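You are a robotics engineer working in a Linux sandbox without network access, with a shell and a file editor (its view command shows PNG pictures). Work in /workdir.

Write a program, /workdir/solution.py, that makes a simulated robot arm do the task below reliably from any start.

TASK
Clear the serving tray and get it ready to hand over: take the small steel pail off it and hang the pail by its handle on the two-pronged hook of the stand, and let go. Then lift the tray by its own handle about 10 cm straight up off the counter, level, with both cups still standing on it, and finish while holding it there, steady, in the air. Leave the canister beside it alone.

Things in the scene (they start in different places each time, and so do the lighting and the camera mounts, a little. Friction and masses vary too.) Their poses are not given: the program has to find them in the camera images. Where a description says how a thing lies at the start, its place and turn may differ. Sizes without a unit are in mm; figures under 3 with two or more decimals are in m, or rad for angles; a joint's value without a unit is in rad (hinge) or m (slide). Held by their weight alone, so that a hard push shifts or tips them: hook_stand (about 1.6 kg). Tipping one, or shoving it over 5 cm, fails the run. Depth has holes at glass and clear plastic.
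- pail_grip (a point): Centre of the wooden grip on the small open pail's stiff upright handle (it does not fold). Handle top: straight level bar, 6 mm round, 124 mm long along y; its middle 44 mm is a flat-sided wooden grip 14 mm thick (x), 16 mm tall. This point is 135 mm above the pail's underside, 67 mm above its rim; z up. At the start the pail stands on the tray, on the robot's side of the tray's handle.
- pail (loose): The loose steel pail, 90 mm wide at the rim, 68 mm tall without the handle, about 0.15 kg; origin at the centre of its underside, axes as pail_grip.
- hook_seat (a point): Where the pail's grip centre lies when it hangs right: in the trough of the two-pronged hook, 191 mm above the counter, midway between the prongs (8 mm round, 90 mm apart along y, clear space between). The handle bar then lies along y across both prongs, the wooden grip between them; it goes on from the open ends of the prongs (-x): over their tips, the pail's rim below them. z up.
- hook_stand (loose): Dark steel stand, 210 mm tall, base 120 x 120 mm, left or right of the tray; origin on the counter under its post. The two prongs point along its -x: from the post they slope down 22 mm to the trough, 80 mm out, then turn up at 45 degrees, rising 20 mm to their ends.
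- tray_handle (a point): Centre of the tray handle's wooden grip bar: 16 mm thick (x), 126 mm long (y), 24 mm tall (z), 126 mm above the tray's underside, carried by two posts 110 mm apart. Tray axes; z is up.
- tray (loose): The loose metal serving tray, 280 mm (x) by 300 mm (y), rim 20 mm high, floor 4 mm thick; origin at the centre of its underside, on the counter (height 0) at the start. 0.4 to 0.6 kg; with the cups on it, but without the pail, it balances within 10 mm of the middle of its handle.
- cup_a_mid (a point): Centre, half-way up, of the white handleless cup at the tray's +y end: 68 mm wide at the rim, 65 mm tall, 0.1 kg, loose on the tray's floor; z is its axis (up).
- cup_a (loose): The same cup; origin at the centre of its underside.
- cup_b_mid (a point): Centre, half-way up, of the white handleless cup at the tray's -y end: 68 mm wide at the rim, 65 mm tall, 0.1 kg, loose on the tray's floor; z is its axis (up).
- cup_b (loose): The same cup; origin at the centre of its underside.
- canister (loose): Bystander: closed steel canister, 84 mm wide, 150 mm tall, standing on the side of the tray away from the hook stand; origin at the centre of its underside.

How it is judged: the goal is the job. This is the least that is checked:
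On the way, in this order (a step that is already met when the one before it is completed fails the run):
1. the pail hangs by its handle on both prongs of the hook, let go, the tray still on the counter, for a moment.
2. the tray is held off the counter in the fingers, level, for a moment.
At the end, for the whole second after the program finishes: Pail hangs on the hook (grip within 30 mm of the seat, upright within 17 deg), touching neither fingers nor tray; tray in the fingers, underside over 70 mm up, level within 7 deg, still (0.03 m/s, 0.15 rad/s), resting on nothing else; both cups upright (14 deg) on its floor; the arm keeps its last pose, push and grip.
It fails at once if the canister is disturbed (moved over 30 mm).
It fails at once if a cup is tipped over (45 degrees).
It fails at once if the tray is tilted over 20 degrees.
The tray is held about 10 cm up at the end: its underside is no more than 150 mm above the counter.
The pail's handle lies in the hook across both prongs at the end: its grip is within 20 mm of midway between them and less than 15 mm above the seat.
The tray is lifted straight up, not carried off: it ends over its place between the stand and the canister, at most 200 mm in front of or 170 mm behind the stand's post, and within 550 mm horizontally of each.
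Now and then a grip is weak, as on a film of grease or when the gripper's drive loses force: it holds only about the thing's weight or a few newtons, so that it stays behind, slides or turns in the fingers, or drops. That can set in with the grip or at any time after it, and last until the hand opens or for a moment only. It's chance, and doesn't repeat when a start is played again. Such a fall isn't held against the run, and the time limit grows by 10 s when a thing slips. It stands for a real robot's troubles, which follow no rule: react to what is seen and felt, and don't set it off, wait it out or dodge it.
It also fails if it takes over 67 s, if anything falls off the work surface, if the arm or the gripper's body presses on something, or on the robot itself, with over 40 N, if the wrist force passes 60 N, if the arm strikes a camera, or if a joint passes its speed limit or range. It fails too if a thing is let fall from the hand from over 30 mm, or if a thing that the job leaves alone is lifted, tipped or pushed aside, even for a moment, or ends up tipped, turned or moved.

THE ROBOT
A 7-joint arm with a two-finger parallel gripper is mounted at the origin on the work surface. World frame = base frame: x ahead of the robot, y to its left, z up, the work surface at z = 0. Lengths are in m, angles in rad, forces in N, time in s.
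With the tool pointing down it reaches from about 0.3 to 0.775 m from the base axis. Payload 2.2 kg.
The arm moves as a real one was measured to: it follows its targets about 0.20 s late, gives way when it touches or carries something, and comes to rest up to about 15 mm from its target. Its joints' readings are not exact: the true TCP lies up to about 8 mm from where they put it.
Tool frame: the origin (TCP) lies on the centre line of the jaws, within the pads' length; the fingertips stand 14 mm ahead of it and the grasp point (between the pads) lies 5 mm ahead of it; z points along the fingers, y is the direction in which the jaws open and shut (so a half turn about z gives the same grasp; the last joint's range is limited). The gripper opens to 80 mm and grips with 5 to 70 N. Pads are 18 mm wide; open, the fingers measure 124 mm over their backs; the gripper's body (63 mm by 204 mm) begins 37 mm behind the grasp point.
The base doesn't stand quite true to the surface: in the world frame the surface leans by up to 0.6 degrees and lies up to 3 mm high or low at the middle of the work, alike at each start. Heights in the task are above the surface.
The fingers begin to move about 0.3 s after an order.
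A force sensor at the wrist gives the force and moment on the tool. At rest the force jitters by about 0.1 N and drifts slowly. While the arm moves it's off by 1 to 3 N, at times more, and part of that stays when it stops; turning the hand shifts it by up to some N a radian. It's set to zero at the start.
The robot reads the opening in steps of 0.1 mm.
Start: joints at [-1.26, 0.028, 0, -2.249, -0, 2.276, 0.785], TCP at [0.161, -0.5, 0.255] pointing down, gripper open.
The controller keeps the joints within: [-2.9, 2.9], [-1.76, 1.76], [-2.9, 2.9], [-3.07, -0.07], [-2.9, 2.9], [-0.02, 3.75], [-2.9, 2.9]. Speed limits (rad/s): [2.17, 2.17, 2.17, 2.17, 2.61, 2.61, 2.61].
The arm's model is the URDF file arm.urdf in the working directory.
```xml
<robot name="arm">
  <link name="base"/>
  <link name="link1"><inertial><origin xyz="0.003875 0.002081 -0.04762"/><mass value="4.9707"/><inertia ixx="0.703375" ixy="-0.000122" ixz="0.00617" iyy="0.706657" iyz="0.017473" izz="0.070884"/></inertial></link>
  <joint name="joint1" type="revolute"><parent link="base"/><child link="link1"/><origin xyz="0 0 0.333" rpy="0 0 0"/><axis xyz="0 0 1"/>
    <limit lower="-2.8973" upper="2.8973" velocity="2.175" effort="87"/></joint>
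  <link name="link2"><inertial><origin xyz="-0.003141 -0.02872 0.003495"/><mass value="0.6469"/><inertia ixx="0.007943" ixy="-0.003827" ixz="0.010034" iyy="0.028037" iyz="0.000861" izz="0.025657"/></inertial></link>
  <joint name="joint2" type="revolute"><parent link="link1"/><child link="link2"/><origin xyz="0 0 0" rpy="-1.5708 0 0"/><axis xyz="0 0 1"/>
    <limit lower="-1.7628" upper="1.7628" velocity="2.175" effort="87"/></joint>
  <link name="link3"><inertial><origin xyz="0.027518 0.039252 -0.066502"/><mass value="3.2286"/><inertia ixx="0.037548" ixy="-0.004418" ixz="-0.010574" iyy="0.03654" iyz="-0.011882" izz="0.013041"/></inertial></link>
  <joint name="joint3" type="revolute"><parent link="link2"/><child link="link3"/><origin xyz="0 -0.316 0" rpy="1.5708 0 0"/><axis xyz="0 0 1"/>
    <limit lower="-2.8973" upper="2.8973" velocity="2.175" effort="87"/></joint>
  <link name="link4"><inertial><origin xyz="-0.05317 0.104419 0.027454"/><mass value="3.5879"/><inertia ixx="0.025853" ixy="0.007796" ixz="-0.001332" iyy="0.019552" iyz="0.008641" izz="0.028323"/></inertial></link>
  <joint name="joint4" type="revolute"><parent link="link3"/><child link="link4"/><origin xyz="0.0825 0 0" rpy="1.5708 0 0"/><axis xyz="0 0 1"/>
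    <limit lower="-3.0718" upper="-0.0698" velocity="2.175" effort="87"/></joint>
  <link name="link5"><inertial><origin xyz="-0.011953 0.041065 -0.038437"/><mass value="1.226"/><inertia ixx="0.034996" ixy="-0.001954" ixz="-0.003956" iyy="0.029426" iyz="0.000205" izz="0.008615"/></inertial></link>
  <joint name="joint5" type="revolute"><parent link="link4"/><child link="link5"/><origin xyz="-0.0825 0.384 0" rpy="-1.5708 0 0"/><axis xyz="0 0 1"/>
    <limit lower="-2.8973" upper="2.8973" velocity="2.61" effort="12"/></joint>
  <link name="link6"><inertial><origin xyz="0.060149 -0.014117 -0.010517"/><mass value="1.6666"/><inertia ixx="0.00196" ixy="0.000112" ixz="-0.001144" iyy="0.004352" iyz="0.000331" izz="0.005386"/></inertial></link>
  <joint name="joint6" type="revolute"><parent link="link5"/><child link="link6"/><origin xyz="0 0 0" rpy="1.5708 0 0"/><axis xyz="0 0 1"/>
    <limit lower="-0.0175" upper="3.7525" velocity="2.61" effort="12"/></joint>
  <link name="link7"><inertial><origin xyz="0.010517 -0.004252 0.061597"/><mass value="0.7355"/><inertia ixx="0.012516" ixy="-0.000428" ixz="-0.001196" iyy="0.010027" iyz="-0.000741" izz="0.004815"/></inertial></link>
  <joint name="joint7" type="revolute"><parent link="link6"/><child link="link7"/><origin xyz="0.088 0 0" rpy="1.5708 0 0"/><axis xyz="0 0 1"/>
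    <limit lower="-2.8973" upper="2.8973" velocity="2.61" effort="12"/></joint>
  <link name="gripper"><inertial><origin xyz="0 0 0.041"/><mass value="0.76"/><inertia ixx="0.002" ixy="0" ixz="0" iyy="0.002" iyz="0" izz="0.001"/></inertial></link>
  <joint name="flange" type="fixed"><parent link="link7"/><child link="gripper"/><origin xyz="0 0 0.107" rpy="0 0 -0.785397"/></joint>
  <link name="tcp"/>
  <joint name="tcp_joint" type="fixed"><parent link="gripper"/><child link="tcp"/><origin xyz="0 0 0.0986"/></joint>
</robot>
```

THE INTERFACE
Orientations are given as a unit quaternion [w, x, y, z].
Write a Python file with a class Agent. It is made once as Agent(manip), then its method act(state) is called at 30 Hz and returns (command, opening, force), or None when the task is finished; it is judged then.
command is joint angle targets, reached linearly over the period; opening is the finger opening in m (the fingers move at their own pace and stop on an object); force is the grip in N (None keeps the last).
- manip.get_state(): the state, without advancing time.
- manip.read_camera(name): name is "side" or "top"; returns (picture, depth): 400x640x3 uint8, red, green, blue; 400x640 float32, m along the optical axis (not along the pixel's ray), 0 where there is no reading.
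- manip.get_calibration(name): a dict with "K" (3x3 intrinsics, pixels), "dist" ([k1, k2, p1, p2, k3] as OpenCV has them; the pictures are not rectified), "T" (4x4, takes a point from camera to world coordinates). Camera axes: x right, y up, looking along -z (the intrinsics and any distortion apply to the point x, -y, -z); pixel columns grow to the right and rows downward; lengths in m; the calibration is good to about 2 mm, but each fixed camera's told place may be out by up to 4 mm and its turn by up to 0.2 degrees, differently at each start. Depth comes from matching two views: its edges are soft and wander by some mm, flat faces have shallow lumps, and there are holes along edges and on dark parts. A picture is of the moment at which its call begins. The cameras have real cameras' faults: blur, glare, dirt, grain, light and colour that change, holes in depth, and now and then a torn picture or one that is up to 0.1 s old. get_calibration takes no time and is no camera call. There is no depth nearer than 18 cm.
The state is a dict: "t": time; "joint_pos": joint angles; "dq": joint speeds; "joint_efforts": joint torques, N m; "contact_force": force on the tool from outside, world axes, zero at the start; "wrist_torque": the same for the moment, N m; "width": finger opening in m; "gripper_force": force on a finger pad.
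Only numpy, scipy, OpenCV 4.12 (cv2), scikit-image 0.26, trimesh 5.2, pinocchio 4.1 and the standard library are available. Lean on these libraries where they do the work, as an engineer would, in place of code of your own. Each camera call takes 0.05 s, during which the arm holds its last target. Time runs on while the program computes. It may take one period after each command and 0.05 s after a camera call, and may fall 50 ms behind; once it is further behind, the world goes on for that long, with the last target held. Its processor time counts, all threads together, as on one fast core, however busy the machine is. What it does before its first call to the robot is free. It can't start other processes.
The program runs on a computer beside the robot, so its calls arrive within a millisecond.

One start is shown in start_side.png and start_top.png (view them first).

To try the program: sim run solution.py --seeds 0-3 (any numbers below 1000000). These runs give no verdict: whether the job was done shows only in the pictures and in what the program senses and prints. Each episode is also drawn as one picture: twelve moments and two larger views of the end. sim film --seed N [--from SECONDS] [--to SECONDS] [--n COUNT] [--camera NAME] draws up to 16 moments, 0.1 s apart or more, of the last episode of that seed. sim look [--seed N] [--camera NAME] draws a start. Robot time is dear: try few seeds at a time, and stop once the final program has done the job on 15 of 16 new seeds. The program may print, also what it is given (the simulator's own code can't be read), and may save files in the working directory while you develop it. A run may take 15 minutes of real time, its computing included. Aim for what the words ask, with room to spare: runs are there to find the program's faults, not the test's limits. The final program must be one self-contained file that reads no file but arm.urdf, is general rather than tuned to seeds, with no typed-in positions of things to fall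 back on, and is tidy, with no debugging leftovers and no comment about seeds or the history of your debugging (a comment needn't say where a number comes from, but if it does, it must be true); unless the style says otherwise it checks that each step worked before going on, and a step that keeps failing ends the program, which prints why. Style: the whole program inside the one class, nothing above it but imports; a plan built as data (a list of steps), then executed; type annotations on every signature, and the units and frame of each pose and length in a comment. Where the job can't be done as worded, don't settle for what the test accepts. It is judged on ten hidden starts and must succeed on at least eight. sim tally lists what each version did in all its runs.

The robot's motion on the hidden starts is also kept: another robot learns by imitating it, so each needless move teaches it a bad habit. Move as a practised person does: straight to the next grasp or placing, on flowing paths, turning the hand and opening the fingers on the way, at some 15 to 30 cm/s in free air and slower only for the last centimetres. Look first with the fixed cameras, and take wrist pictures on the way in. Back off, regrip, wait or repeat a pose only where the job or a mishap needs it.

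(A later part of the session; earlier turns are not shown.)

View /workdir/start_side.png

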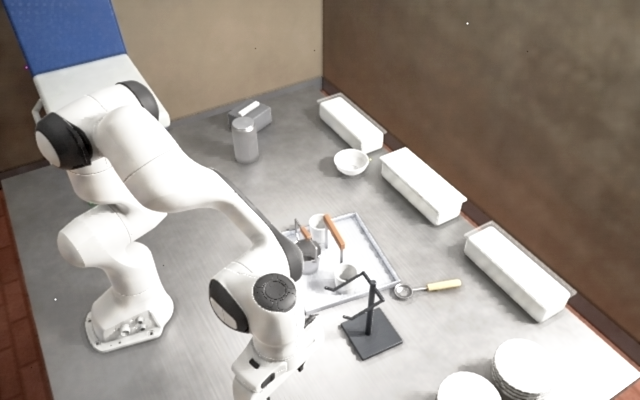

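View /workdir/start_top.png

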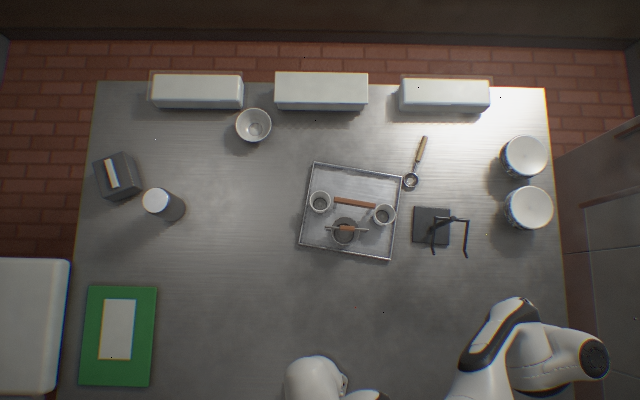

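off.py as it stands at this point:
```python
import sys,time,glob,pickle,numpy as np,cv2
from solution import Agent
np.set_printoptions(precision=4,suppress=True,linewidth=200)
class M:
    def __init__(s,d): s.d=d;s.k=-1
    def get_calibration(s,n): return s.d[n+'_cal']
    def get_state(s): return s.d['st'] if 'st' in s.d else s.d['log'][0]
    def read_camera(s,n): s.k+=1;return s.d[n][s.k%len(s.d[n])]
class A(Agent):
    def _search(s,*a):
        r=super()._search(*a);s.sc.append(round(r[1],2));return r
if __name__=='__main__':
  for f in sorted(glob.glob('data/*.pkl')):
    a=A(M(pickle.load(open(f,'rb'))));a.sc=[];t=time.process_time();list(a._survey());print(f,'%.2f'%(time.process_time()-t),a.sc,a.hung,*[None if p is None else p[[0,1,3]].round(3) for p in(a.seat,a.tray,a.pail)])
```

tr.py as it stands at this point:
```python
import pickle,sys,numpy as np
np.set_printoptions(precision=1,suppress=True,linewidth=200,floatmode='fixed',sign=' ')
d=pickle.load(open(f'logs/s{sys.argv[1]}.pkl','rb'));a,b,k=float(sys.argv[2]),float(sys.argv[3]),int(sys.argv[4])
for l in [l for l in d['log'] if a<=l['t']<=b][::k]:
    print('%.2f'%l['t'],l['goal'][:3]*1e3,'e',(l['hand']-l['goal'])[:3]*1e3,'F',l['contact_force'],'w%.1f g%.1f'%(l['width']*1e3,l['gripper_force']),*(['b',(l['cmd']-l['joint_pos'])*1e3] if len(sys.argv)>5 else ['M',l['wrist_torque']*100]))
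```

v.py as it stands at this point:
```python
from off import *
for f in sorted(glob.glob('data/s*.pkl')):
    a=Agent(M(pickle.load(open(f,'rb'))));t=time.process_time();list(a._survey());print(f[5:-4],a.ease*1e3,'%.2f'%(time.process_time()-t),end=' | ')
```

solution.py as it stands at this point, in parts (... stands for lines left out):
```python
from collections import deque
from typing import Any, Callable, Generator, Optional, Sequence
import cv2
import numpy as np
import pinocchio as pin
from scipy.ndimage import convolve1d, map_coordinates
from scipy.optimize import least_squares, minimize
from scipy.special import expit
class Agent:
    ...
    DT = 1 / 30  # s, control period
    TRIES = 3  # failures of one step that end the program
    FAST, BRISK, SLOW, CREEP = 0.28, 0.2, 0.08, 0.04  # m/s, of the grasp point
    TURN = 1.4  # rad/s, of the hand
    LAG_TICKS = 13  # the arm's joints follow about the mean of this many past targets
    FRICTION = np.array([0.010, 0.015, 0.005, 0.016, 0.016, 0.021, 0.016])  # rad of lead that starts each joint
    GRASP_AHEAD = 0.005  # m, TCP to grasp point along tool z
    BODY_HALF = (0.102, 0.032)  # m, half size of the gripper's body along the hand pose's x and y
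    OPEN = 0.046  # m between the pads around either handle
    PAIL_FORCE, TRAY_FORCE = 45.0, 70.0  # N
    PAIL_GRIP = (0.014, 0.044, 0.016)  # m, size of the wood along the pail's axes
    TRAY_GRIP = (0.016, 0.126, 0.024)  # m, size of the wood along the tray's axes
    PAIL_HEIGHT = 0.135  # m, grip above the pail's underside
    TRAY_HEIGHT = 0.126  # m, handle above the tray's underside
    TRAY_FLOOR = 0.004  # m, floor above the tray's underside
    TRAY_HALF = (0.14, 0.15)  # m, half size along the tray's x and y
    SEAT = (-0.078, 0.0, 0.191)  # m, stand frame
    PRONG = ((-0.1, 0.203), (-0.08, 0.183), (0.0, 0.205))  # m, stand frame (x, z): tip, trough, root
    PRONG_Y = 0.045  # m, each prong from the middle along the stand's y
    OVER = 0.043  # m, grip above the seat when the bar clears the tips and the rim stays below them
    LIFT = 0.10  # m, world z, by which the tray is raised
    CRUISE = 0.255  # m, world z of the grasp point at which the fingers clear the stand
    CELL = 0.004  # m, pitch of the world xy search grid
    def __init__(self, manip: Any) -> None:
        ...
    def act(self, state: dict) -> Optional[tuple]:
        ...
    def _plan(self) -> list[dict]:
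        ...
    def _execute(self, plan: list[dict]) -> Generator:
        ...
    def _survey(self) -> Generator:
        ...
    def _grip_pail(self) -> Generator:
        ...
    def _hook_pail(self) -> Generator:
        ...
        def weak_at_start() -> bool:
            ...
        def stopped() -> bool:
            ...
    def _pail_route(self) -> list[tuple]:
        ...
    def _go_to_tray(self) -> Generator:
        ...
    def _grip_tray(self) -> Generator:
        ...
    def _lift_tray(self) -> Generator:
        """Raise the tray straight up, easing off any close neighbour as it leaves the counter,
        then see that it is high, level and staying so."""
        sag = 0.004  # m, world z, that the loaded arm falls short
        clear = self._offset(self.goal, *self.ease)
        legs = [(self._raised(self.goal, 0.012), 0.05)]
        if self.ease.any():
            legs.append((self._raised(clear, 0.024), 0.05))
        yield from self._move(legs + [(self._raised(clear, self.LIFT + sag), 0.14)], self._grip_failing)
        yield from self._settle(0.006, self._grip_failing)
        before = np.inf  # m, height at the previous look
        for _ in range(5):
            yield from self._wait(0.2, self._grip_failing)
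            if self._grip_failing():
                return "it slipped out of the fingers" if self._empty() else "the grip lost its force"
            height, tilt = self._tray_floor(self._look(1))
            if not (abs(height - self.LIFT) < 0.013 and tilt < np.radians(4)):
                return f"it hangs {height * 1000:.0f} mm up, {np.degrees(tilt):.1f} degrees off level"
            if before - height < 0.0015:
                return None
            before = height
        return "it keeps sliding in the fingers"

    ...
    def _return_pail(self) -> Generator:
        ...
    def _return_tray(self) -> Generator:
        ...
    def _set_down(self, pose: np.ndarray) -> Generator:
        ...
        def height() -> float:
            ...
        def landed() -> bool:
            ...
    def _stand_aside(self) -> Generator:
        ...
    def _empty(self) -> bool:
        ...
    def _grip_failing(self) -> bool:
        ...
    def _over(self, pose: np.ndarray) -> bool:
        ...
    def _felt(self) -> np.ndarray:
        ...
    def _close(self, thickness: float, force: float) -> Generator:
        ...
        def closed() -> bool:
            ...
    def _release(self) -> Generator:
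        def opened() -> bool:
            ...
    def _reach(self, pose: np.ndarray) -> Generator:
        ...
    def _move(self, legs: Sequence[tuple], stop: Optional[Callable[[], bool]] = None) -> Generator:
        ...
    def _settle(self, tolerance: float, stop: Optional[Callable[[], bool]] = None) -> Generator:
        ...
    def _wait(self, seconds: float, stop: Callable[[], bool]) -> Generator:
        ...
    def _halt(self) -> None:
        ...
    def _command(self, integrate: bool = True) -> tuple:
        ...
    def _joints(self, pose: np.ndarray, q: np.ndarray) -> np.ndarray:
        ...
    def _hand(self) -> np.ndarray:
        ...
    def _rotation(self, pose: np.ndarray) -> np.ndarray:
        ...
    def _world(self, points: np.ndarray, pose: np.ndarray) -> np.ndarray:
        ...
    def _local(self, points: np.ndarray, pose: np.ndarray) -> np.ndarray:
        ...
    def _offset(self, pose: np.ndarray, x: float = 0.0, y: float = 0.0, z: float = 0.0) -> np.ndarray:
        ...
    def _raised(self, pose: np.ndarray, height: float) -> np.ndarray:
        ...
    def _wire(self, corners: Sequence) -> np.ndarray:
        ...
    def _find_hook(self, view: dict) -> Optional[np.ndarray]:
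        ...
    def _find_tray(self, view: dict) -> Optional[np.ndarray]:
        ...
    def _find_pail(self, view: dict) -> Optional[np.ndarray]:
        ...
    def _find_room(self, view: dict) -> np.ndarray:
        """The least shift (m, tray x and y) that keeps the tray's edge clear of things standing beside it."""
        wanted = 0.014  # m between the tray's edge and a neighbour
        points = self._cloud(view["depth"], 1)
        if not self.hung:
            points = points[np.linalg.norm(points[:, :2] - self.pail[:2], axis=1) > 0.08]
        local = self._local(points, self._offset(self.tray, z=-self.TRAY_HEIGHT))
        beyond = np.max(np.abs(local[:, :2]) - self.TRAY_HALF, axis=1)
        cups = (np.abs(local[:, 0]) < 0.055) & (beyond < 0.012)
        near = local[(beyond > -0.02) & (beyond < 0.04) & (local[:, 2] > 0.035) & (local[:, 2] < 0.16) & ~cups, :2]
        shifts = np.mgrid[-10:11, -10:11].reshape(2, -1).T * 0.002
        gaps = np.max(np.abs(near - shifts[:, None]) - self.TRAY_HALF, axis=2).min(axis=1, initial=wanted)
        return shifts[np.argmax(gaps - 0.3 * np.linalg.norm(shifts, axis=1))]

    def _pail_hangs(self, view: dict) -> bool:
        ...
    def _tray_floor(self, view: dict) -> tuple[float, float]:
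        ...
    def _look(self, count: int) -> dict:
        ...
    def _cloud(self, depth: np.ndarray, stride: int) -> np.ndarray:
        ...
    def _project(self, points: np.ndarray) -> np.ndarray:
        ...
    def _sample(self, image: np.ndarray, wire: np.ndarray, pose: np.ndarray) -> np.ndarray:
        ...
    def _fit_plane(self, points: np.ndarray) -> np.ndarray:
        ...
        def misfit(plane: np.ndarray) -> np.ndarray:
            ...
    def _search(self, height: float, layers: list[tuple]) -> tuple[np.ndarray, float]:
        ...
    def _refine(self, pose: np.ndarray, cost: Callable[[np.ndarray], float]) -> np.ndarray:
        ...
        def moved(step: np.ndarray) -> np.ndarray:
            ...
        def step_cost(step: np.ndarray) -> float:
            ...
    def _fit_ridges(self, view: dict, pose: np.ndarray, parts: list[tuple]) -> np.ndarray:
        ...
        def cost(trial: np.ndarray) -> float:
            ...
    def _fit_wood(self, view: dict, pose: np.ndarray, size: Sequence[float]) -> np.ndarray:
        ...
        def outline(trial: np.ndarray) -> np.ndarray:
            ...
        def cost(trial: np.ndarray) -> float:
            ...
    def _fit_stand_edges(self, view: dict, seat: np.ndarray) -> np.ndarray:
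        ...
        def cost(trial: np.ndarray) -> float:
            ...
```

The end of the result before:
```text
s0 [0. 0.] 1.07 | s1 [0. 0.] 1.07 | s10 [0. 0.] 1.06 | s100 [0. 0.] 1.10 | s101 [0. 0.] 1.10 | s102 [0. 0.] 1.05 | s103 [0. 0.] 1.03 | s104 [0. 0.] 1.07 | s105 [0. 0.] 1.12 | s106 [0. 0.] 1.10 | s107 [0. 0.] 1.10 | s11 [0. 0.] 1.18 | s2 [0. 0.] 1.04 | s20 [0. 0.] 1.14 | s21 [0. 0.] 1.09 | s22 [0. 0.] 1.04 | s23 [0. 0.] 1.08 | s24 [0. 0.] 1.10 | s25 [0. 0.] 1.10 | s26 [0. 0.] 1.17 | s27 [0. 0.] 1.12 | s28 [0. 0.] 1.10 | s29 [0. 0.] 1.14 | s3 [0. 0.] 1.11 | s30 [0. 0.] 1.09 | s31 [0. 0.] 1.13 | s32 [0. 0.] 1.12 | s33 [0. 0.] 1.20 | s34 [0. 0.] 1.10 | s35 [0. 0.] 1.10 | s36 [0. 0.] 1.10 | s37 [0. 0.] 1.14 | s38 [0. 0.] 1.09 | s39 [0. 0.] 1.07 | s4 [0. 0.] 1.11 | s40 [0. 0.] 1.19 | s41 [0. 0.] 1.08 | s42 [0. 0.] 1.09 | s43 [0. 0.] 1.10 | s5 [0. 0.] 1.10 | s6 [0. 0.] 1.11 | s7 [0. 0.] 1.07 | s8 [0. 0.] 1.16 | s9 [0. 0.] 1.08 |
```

```bash
cd /workdir; cat > v.py <<'E'
from off import *
r=[]
for s in (5,104,9,10):
    d=pickle.load(open(f'data/s{s}.pkl','rb'));a=Agent(M(d));list(a._survey());v=a._look(4)
    T=a._offset(a.tray,z=-.126);L=a._local(a._cloud(v['depth'],1),T);b=np.max(abs(L[:,:2])-a.TRAY_HALF,1)
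    print(s,[(h,np.sort(b[(L[:,0]>.07)&(L[:,2]>h)&(L[:,2]<.16)])[:3].round(3)) for h in(.025,.035,.045)])
    uv=a._project(a._world(a._wire([(.14,0,.02),(.14,.15,.02),(0,.15,.02)]),T));o=(a._project(a._world(np.array([[.16,.15,.02]]),T))[0]-30).astype(int);sl=np.s_[o[1]:o[1]+60,o[0]:o[0]+60]
    h=cv2.applyColorMap(np.clip(v['height']/.1*255,0,255).astype(np.uint8),cv2.COLORMAP_TURBO);c=[]
    for I in(d['top'][0][0][sl][...,::-1],h[sl]):
        I=cv2.resize(I,None,fx=7,fy=7,interpolation=2)
        for q in((uv[::3]-o+.5)*7).astype(int):cv2.circle(I,tuple(q),1,(0,255,0),-1)
        c.append(I)
    r.append(np.vstack(c))
cv2.imwrite('pics/z1.png',np.hstack(r))
E
python v.py; python tr.py 104 13.5 15.2 2; sim film --seed 104 --from 13.6 --to 15.2 --n 12 --camera side
```

View /workdir/pics/z1.png

```text
5 [(0.025, array([0.011, 0.012, 0.012])), (0.035, array([0.026, 0.043, 0.046])), (0.045, array([0.058, 0.062, 0.11 ]))]
104 [(0.025, array([-0.003, -0.003, -0.002])), (0.035, array([0.05 , 0.054, 0.055])), (0.045, array([0.139, 0.14 , 0.14 ]))]
9 [(0.025, array([0.095, 0.096, 0.097])), (0.035, array([0.127, 0.131, 0.131])), (0.045, array([0.155, 0.155, 0.155]))]
10 [(0.025, array([0.027, 0.027, 0.028])), (0.035, array([0.037, 0.039, 0.043])), (0.045, array([0.054, 0.093, 0.093]))]
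13.51 [ 530.4    5.2  115.9] e [ 0.8  1.0  2.5] F [-0.9  0.8 -1.1] w20.4 g0.5 M [ -8.1 -18.9  -1.8]
13.57 [ 530.4    5.2  115.9] e [ 0.7  0.9  2.5] F [-2.2  1.8  0.5] w15.5 g69.8 M [ 8.5  0.7 -5.3]
13.64 [ 530.4    5.2  115.9] e [ 0.7  0.9  2.5] F [-2.1  1.5  0.3] w15.5 g69.8 M [ 3.6  2.9 -0.0]
13.71 [ 530.4    5.2  116.1] e [ 0.7  0.9  2.3] F [-2.2  1.5  0.5] w15.5 g69.8 M [ 1.6  4.3 -0.2]
13.78 [ 530.4    5.2  116.6] e [ 0.7  0.9  1.8] F [-2.1  1.5  0.3] w15.5 g69.8 M [ 2.5  0.6 -0.6]
13.84 [ 530.4    5.2  117.9] e [ 0.7  0.9  0.5] F [-2.1  1.4  0.3] w15.5 g69.8 M [ 1.5  2.5 -0.8]
13.91 [ 530.4    5.2  120.0] e [ 0.7  0.9 -1.6] F [-2.1  1.5  0.3] w15.5 g69.8 M [ 0.3  1.7  0.4]
13.97 [ 530.4    5.2  123.3] e [ 0.8  0.9 -4.9] F [-1.9  1.5 -0.7] w15.5 g69.8 M [ 3.4 -6.0 -0.8]
14.04 [ 530.4    5.2  128.0] e [ 0.8  0.9 -9.5] F [-1.1  1.8 -2.3] w15.5 g69.8 M [  4.2 -23.3  -1.8]
14.11 [ 530.4    5.2  134.1] e [  0.8   0.8 -15.6] F [-1.6  1.7 -4.6] w15.5 g69.8 M [ 4.8 -9.0 -2.9]
14.18 [ 530.4    5.2  141.7] e [  0.7   0.6 -23.1] F [-1.6  1.8 -6.4] w15.5 g69.8 M [-1.5 -9.5 -1.5]
14.24 [ 530.4    5.2  150.4] e [  0.3  -0.0 -30.5] F [-2.4  1.7 -7.8] w15.5 g69.8 M [ 3.6  4.6 -4.0]
14.31 [ 530.4    5.2  159.7] e [  0.1  -0.6 -35.8] F [-2.9  1.1 -7.8] w15.5 g69.8 M [-3.5 10.2 -3.5]
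14.38 [ 530.4    5.2  169.0] e [  0.8  -1.0 -37.3] F [-2.8  0.9 -8.4] w15.5 g69.7 M [-6.0 25.1  1.9]
14.44 [ 530.4    5.2  178.3] e [  1.8  -1.0 -35.8] F [-1.0  1.1 -8.2] w15.5 g69.7 M [-17.8  31.2  -0.5]
14.51 [ 530.4    5.2  187.6] e [  2.9  -0.7 -32.5] F [-2.2 -0.0 -6.7] w15.5 g69.8 M [-3.6  4.4 -4.8]
14.57 [ 530.4    5.2  196.8] e [  4.0  -0.0 -29.0] F [-1.6  1.6 -4.1] w15.5 g69.8 M [-2.3  4.1 -0.8]
14.64 [ 530.4    5.2  205.2] e [  3.9   0.6 -26.3] F [-1.9  1.9 -4.1] w15.5 g69.8 M [ 1.9 -8.4 -1.4]
14.71 [ 530.4    5.2  212.0] e [  2.8   0.9 -24.3] F [-3.1  1.8 -5.6] w15.5 g69.8 M [ 3.2 -3.6 -3.7]
14.78 [ 530.4    5.2  216.6] e [  1.2   1.0 -22.1] F [-2.6  1.3 -6.0] w15.5 g69.8 M [-0.8  7.3 -2.4]
14.84 [ 530.4    5.2  219.0] e [ -0.0   0.8 -18.7] F [-2.2  1.3 -6.2] w15.5 g69.8 M [-0.2 12.0 -3.1]
14.91 [ 530.4    5.2  219.8] e [ -0.5   0.6 -14.3] F [-2.1  1.4 -6.3] w15.5 g69.8 M [-2.0  7.3 -4.0]
14.97 [ 530.4    5.2  219.9] e [-0.6  0.4 -9.8] F [-1.8  1.3 -6.1] w15.5 g69.8 M [-2.1 -3.6 -3.5]
15.04 [ 530.4    5.2  219.9] e [-0.9  0.3 -7.1] F [-2.3  1.1 -5.6] w15.5 g69.8 M [-1.9  4.9 -2.3]
15.11 [ 530.4    5.2  219.9] e [-1.0  0.5 -6.5] F [-1.6  1.0 -6.2] w15.5 g69.8 M [-2.3 -6.0 -1.5]
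15.18 [ 530.4    5.2  219.9] e [-1.2  0.7 -6.6] F [-1.8  1.3 -6.1] w15.5 g69.8 M [ 0.6  3.8 -3.2]
picture: /workdir/pics/part_2_104.png
```

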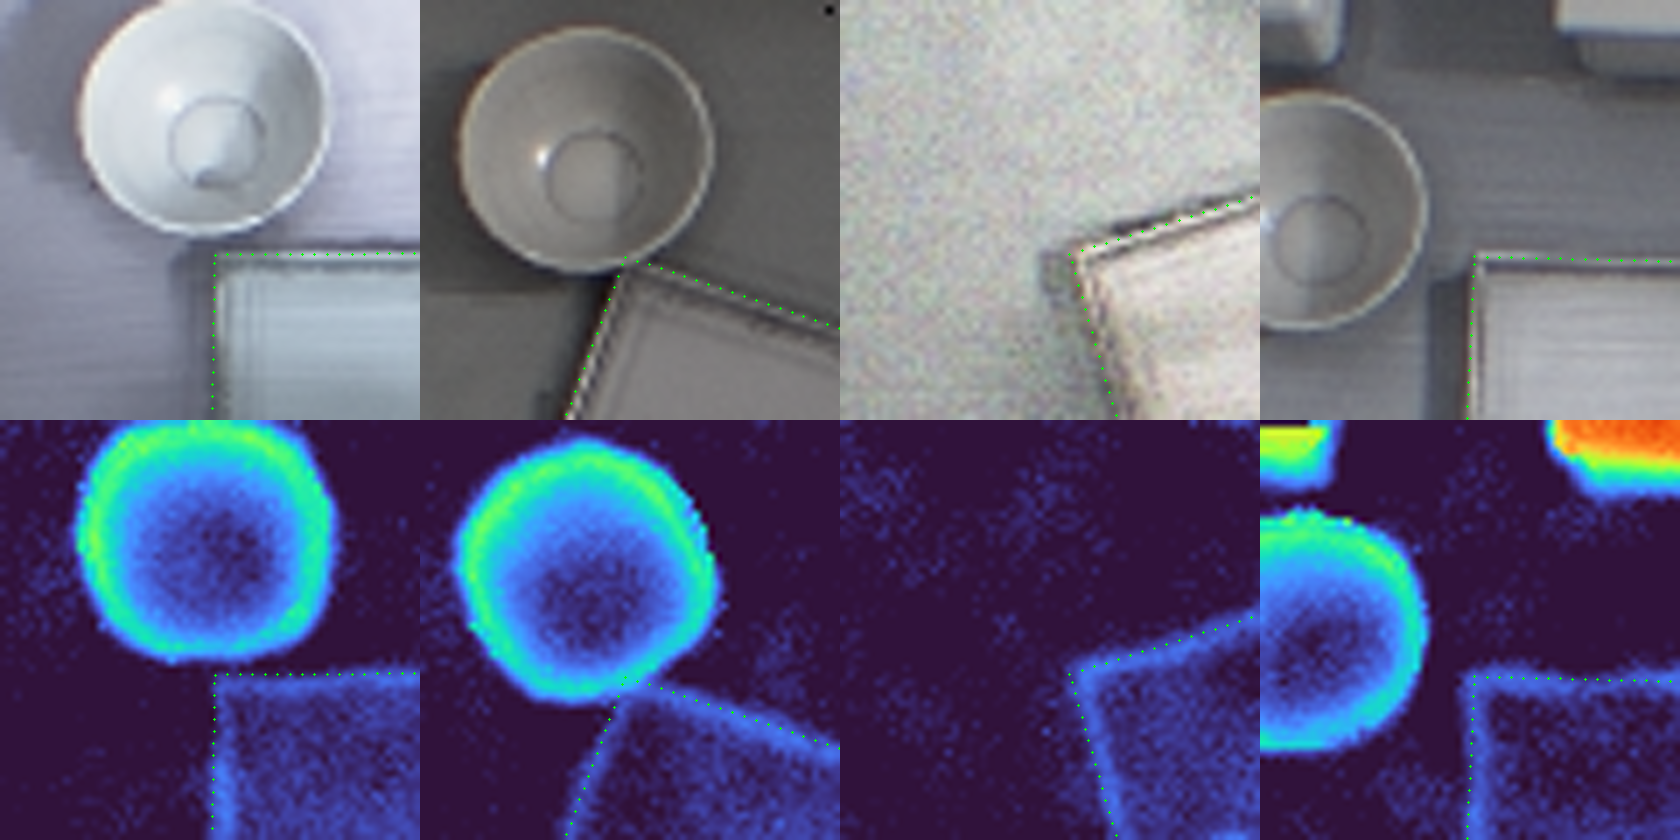

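```bash
cd /workdir; python - <<'E'
s=open('solution.py').read()
s=s.replace("wanted = 0.014  # m between the tray's edge and a neighbour","wanted = 0.025  # m between the tray's edge and a neighbour; thin rims read farther off than they are")
s=s.replace('points = self._cloud(view["depth"], 1)','points = self._cloud(cv2.medianBlur(view["depth"], 3), 1)')
s=s.replace("(beyond < 0.04) & (local[:, 2] > 0.035)","(beyond < 0.05) & (local[:, 2] > 0.023)").replace("np.mgrid[-10:11, -10:11].reshape(2, -1).T * 0.002","np.mgrid[-9:10, -9:10].reshape(2, -1).T * 0.004")
s=s.replace('''        legs = [(self._raised(self.goal, 0.012), 0.05)]
        if self.ease.any():
            legs.append((self._raised(clear, 0.024), 0.05))
        yield from self._move(legs + [(self._raised(clear, self.LIFT + sag), 0.14)], self._grip_failing)''','''        legs = [(self._raised(self.goal, 0.008), 0.05), (self._raised(clear, 0.012), 0.05),
                (self._raised(clear, self.LIFT + sag), 0.14)]
        yield from self._move(legs, self._grip_failing)''')
open('solution.py','w').write(s)
E
cat > v.py <<'E'
from off import *
r=[]
for f in sorted(glob.glob('data/s*.pkl')):
    d=pickle.load(open(f,'rb'));a=Agent(M(d));list(a._survey())
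    if a.ease.any():
        print(f[5:-4],a.ease*1e3);o=(a._project(a.tray[None,:3])[0]-80).astype(int);I=cv2.resize(d['top'][0][0][o[1]:o[1]+160,o[0]:o[0]+160,::-1],None,fx=2.5,fy=2.5);cv2.putText(I,f[5:-4],(5,20),0,.6,(0,255,0),2);r.append(I)
while len(r)%4:r.append(r[0]*0)
cv2.imwrite('pics/z1.png',np.vstack([np.hstack(r[i:i+4]) for i in range(0,len(r),4)]))
E
python v.py; awk 'length>120' solution.py
```

View /workdir/pics/z1.png

```text
s104 [-32. -16.]
s28 [-12. -20.]
s5 [-8. -8.]
```

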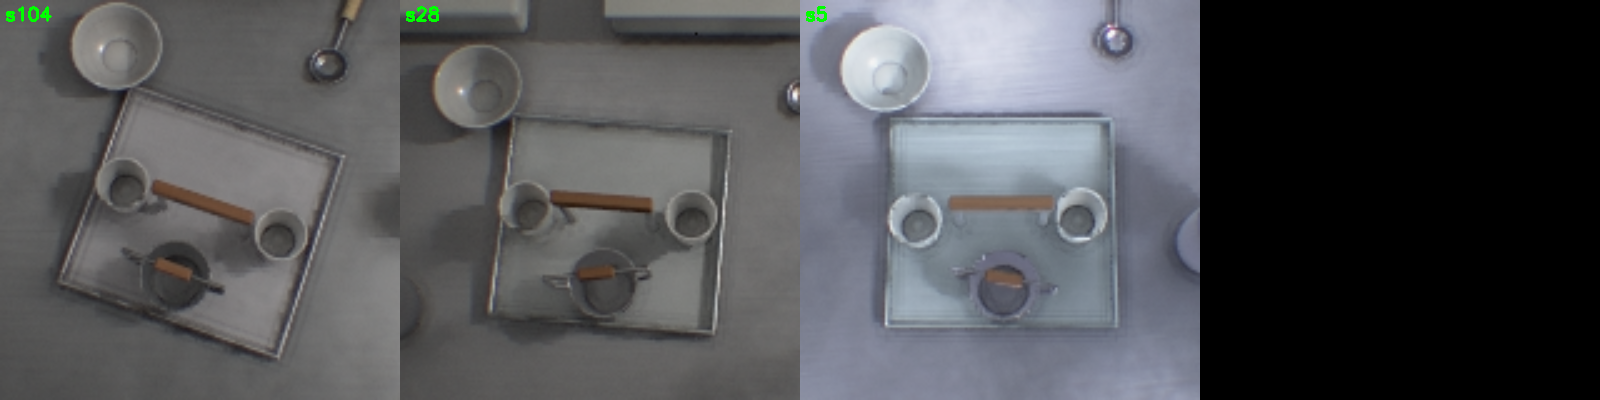

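```bash
cd /workdir; python - <<'E'
s=open('solution.py').read()
s=s.replace('''        shifts = np.mgrid''','''        hung_pail = self._world(np.vstack([self.bar_wire, self.rim_wire]), self.seat)
        near = np.vstack([near, self._local(hung_pail, self.tray)[:, :2]])
        shifts = np.mgrid''').replace("clear of things standing beside it","clear of the things beside it")
open('solution.py','w').write(s)
E
python v.py; sim run solution.py --seeds 5,28,104; sim tally | tail -1
```

```text
s104 [-32. -16.]
s28 [-12. -20.]
s5 [-8. -8.]
s7 [ 0. -8.]
seed 5: ran (17.37 s, 0.79 s of it while the program computed)
  peaks (forces smoothed over 0.04 s; joint_speed as a share of its limit): {'wrist_N': 8.77, 'joint_speed': 0.38}
  printed:
    Done: the pail hangs on the hook and the tray is held up.
seed 28: ran (18.12 s, 0.8 s of it while the program computed)
  peaks (forces smoothed over 0.04 s; joint_speed as a share of its limit): {'wrist_N': 8.88, 'joint_speed': 0.31}
  printed:
    Done: the pail hangs on the hook and the tray is held up.
seed 104: ran (17.62 s, 0.72 s of it while the program computed)
  peaks (forces smoothed over 0.04 s; joint_speed as a share of its limit): {'wrist_N': 8.7, 'joint_speed': 0.33}
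  printed:
    Done: the pail hangs on the hook and the tray is held up.
seed 5 drawn, picture: /workdir/pics/film_81_5.png
seed 28 drawn, picture: /workdir/pics/film_81_28.png
seed 104 drawn, picture: /workdir/pics/film_81_104.png
3 run
version 11, solution.py as it stands: 3 runs, on seeds 5,28,104; peak wrist force 9 N, highest fall 1 mm, largest shift of a thing to be left alone 0 mm
```

```bash
cd /workdir; sim run solution.py --seeds 300-315 > final.txt; grep -v -e drawn -e printed: final.txt; python - <<'E'
import re,cv2,numpy as np
F=re.findall(r'seed (\d+) drawn, picture: (\S+)',open('final.txt').read());T=[]
for s,f in F:
    I=cv2.imread(f);a=np.hstack([I[770:1010,60:540],cv2.resize(I[760:1080,740:1140],(300,240))]);a=cv2.resize(a,None,fx=1.25,fy=1.25,interpolation=2);cv2.putText(a,s,(5,22),0,.8,(0,255,0),2);T.append(a)
for k in(0,1): cv2.imwrite(f'pics/z{k+1}.png',np.vstack([np.hstack(T[i:i+2]) for i in range(8*k,8*k+8,2)]))
E
sim tally | tail -1
```

View /workdir/pics/z1.png

View /workdir/pics/z2.png

```text
seed 300: ran (16.09 s, 0.81 s of it while the program computed)
  peaks (forces smoothed over 0.04 s; joint_speed as a share of its limit): {'wrist_N': 10.72, 'joint_speed': 0.37}
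    Done: the pail hangs on the hook and the tray is held up.
seed 301: ran (16.92 s, 0.8 s of it while the program computed)
  peaks (forces smoothed over 0.04 s; joint_speed as a share of its limit): {'wrist_N': 11.18, 'joint_speed': 0.32}
    Done: the pail hangs on the hook and the tray is held up.
seed 302: ran (17.04 s, 0.76 s of it while the program computed)
  peaks (forces smoothed over 0.04 s; joint_speed as a share of its limit): {'wrist_N': 9.69, 'joint_speed': 0.34}
    Done: the pail hangs on the hook and the tray is held up.
seed 303: ran (17.54 s, 0.76 s of it while the program computed)
  peaks (forces smoothed over 0.04 s; joint_speed as a share of its limit): {'wrist_N': 8.57, 'joint_speed': 0.38}
    Done: the pail hangs on the hook and the tray is held up.
seed 304: ran (19.73 s, 0.78 s of it while the program computed)
  peaks (forces smoothed over 0.04 s; joint_speed as a share of its limit): {'wrist_N': 10.16, 'joint_speed': 0.29}
    14.4 s: could not lift and hold the tray: the grip lost its force
    Done: the pail hangs on the hook and the tray is held up.
seed 305: ran (17.07 s, 0.78 s of it while the program computed)
  peaks (forces smoothed over 0.04 s; joint_speed as a share of its limit): {'wrist_N': 9.97, 'joint_speed': 0.31}
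    Done: the pail hangs on the hook and the tray is held up.
seed 306: ran (19.28 s, 0.73 s of it while the program computed)
  peaks (forces smoothed over 0.04 s; joint_speed as a share of its limit): {'wrist_N': 8.34, 'joint_speed': 0.34}
    5.1 s: could not hook the pail on: the grip lost its force
    Done: the pail hangs on the hook and the tray is held up.
seed 307: ran (17.62 s, 0.77 s of it while the program computed)
  peaks (forces smoothed over 0.04 s; joint_speed as a share of its limit): {'wrist_N': 11.1, 'joint_speed': 0.29}
    Done: the pail hangs on the hook and the tray is held up.
seed 308: ran (16.97 s, 0.72 s of it while the program computed)
  peaks (forces smoothed over 0.04 s; joint_speed as a share of its limit): {'wrist_N': 8.96, 'joint_speed': 0.32}
    Done: the pail hangs on the hook and the tray is held up.
seed 309: ran (17.47 s, 0.72 s of it while the program computed)
  peaks (forces smoothed over 0.04 s; joint_speed as a share of its limit): {'wrist_N': 10.33, 'joint_speed': 0.31}
    Done: the pail hangs on the hook and the tray is held up.
seed 310: ran (16.7 s, 0.72 s of it while the program computed)
  peaks (forces smoothed over 0.04 s; joint_speed as a share of its limit): {'wrist_N': 10.09, 'joint_speed': 0.33}
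    Done: the pail hangs on the hook and the tray is held up.
seed 311: ran (17.35 s, 0.73 s of it while the program computed)
  peaks (forces smoothed over 0.04 s; joint_speed as a share of its limit): {'wrist_N': 9.8, 'joint_speed': 0.35}
    Done: the pail hangs on the hook and the tray is held up.
seed 312: ran (17.14 s, 0.76 s of it while the program computed)
  peaks (forces smoothed over 0.04 s; joint_speed as a share of its limit): {'wrist_N': 7.94, 'joint_speed': 0.35}
    Done: the pail hangs on the hook and the tray is held up.
seed 313: ran (17.04 s, 0.72 s of it while the program computed)
  peaks (forces smoothed over 0.04 s; joint_speed as a share of its limit): {'wrist_N': 10.03, 'joint_speed': 0.29}
    Done: the pail hangs on the hook and the tray is held up.
seed 314: ran (18.48 s, 0.73 s of it while the program computed)
  peaks (forces smoothed over 0.04 s; joint_speed as a share of its limit): {'wrist_N': 9.77, 'joint_speed': 0.34}
    Done: the pail hangs on the hook and the tray is held up.
seed 315: ran (18.54 s, 0.79 s of it while the program computed)
  peaks (forces smoothed over 0.04 s; joint_speed as a share of its limit): {'wrist_N': 10.6, 'joint_speed': 0.35}
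    Done: the pail hangs on the hook and the tray is held up.
16 run
version 11, solution.py as it stands: 19 runs, on seeds 5,28,104,300-315; peak wrist force 11 N, highest fall 1 mm, largest shift of a thing to be left alone 0 mm
```

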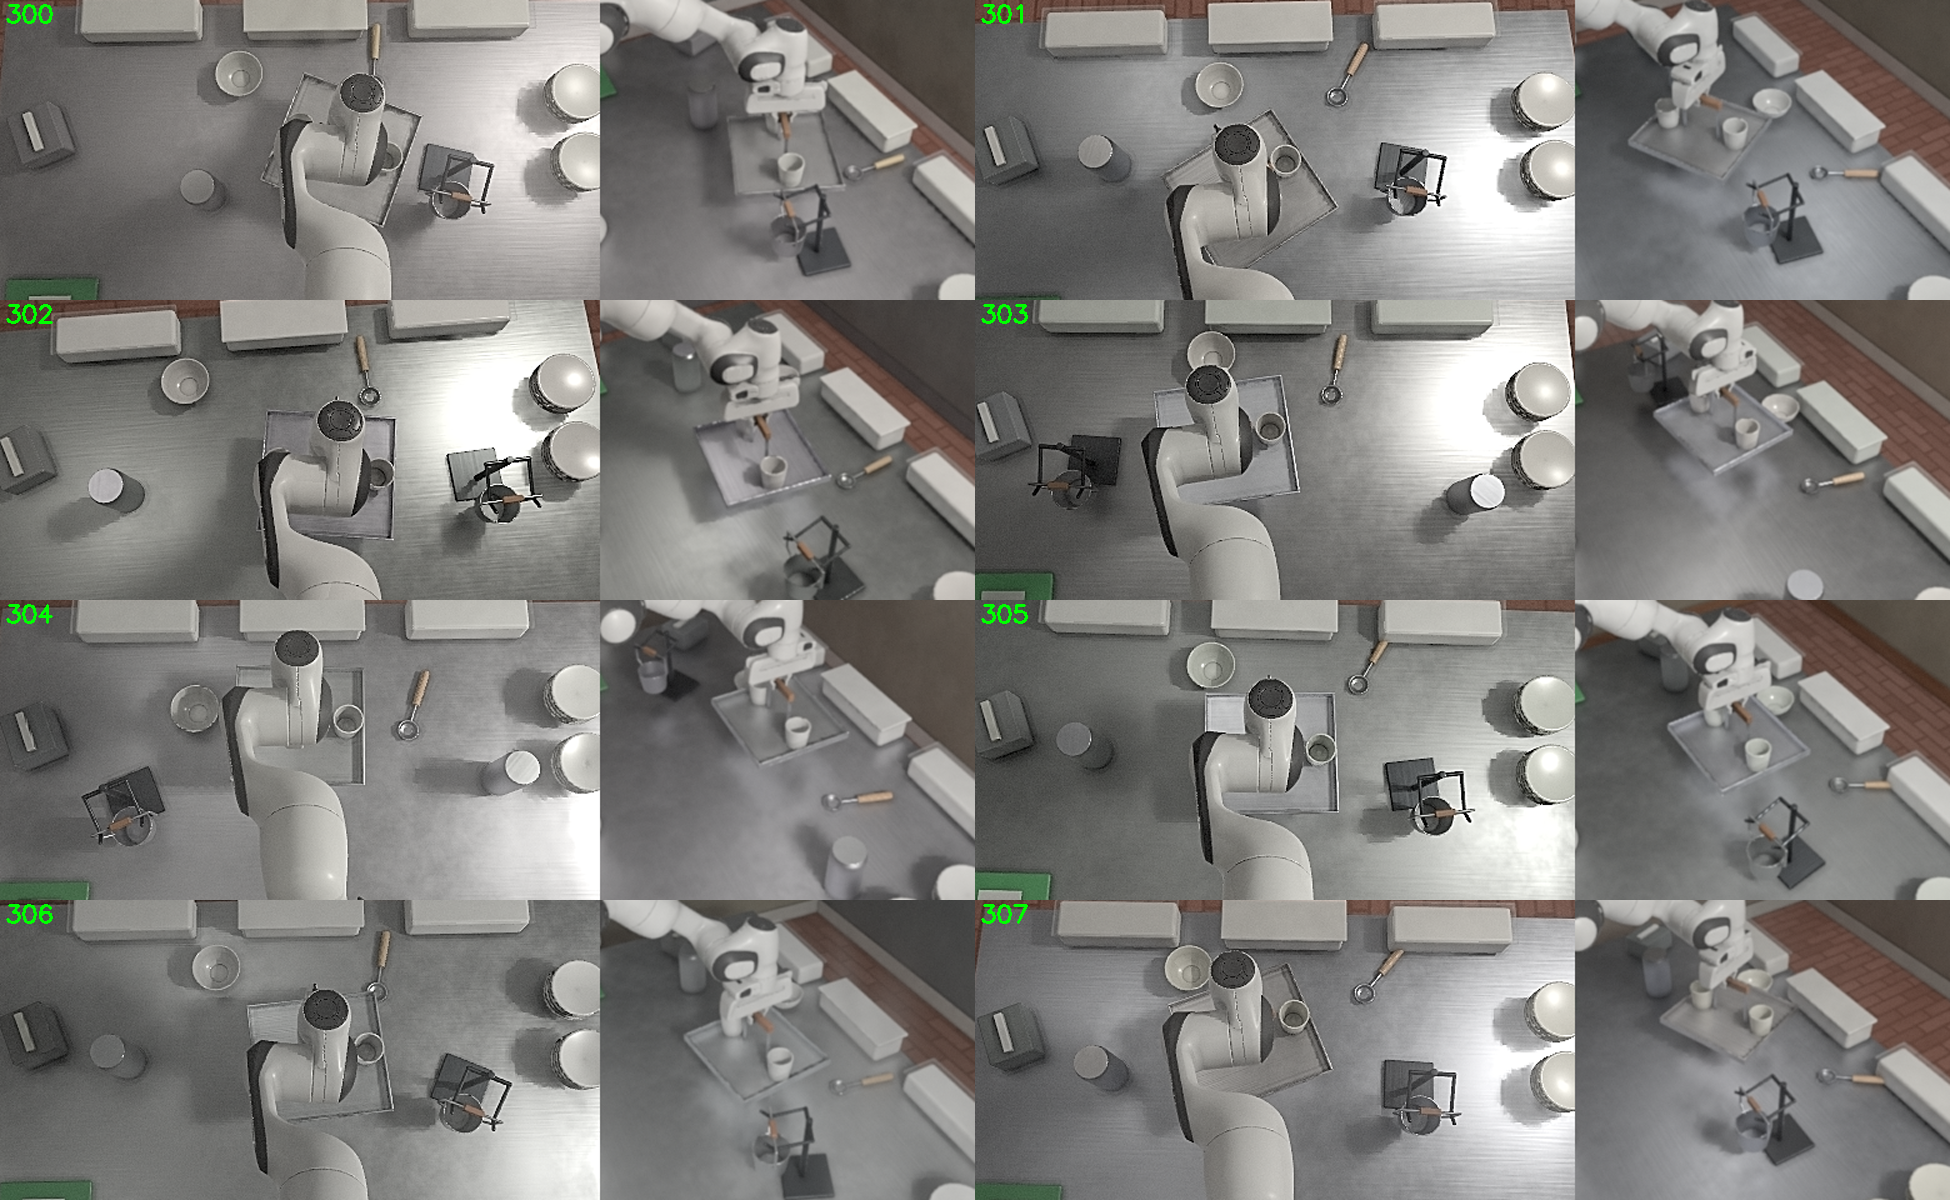

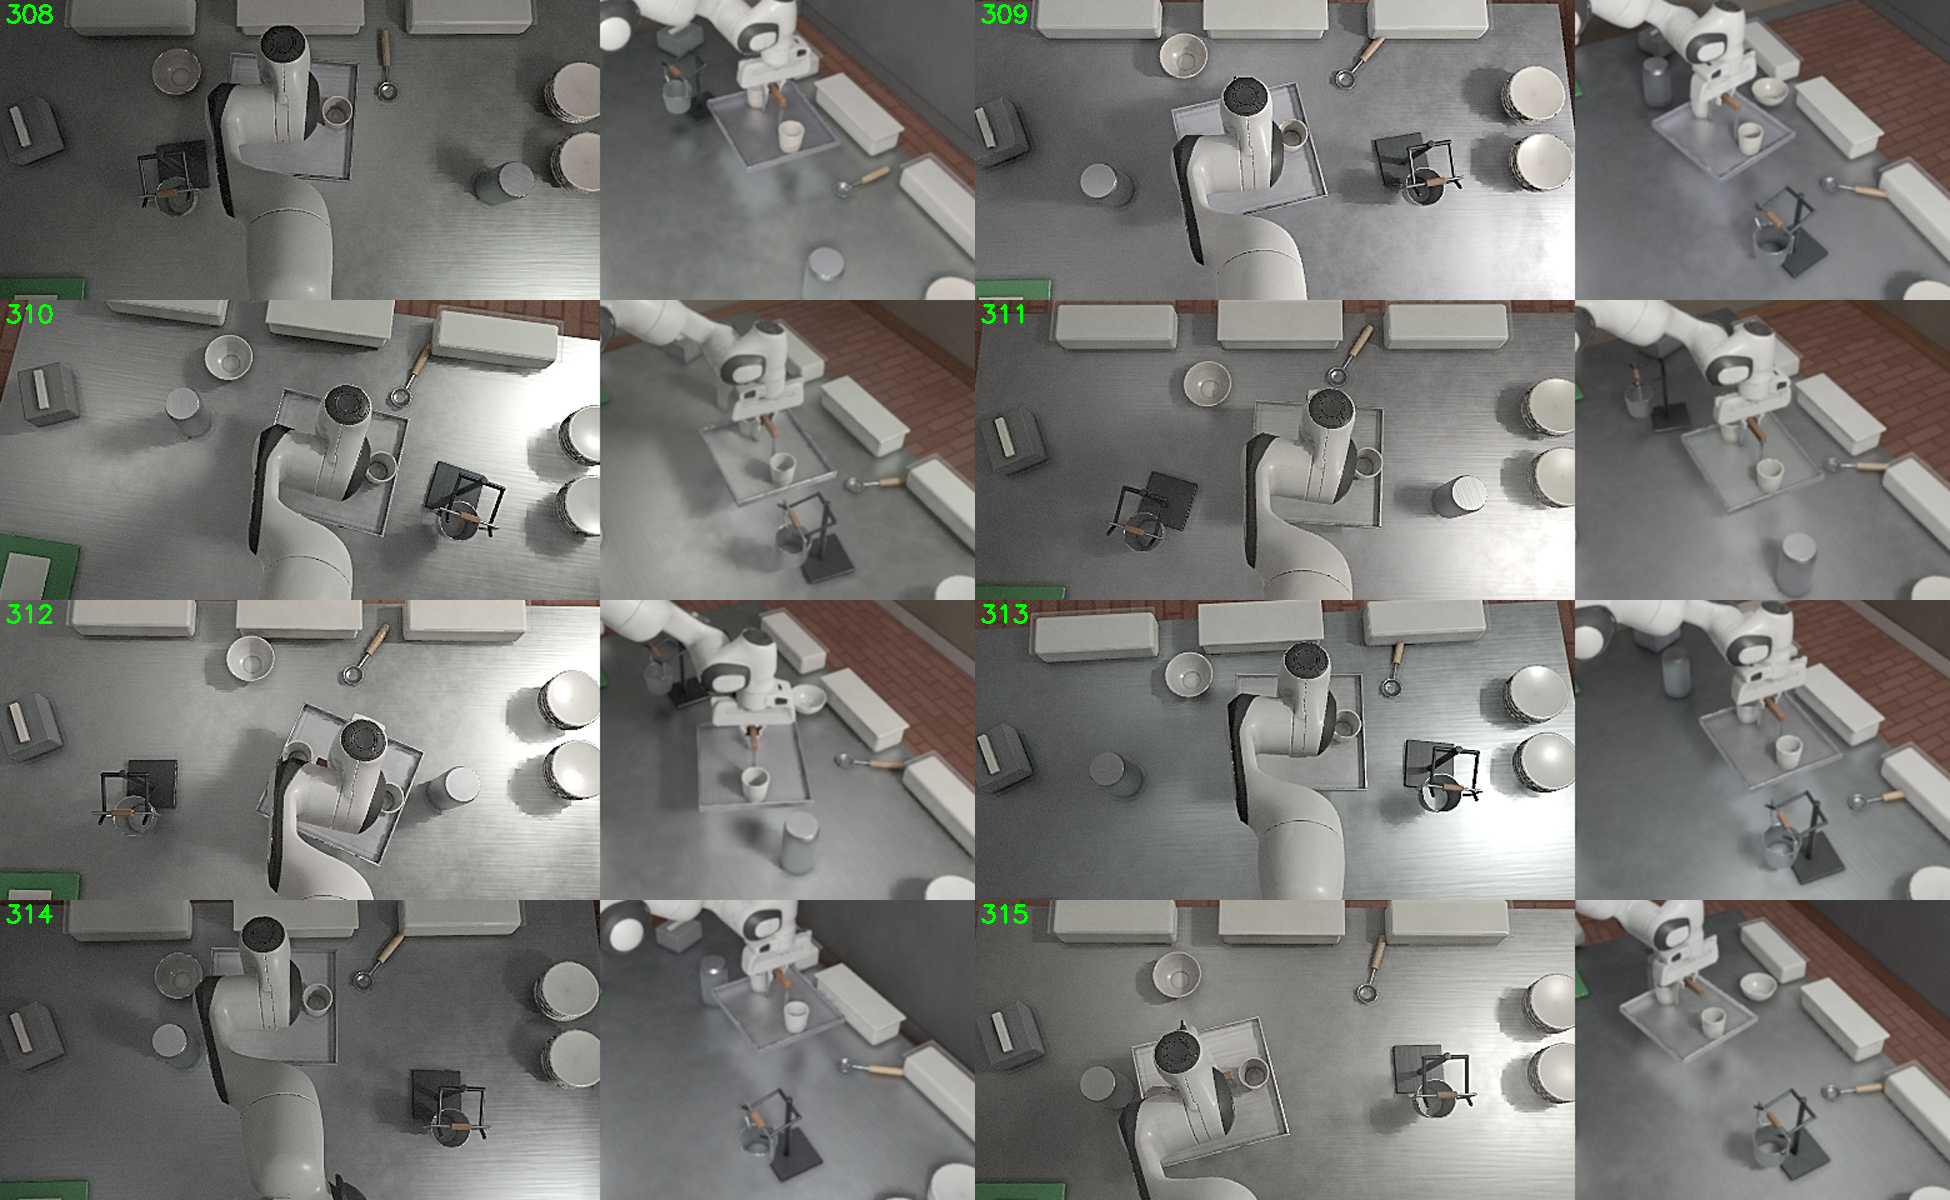

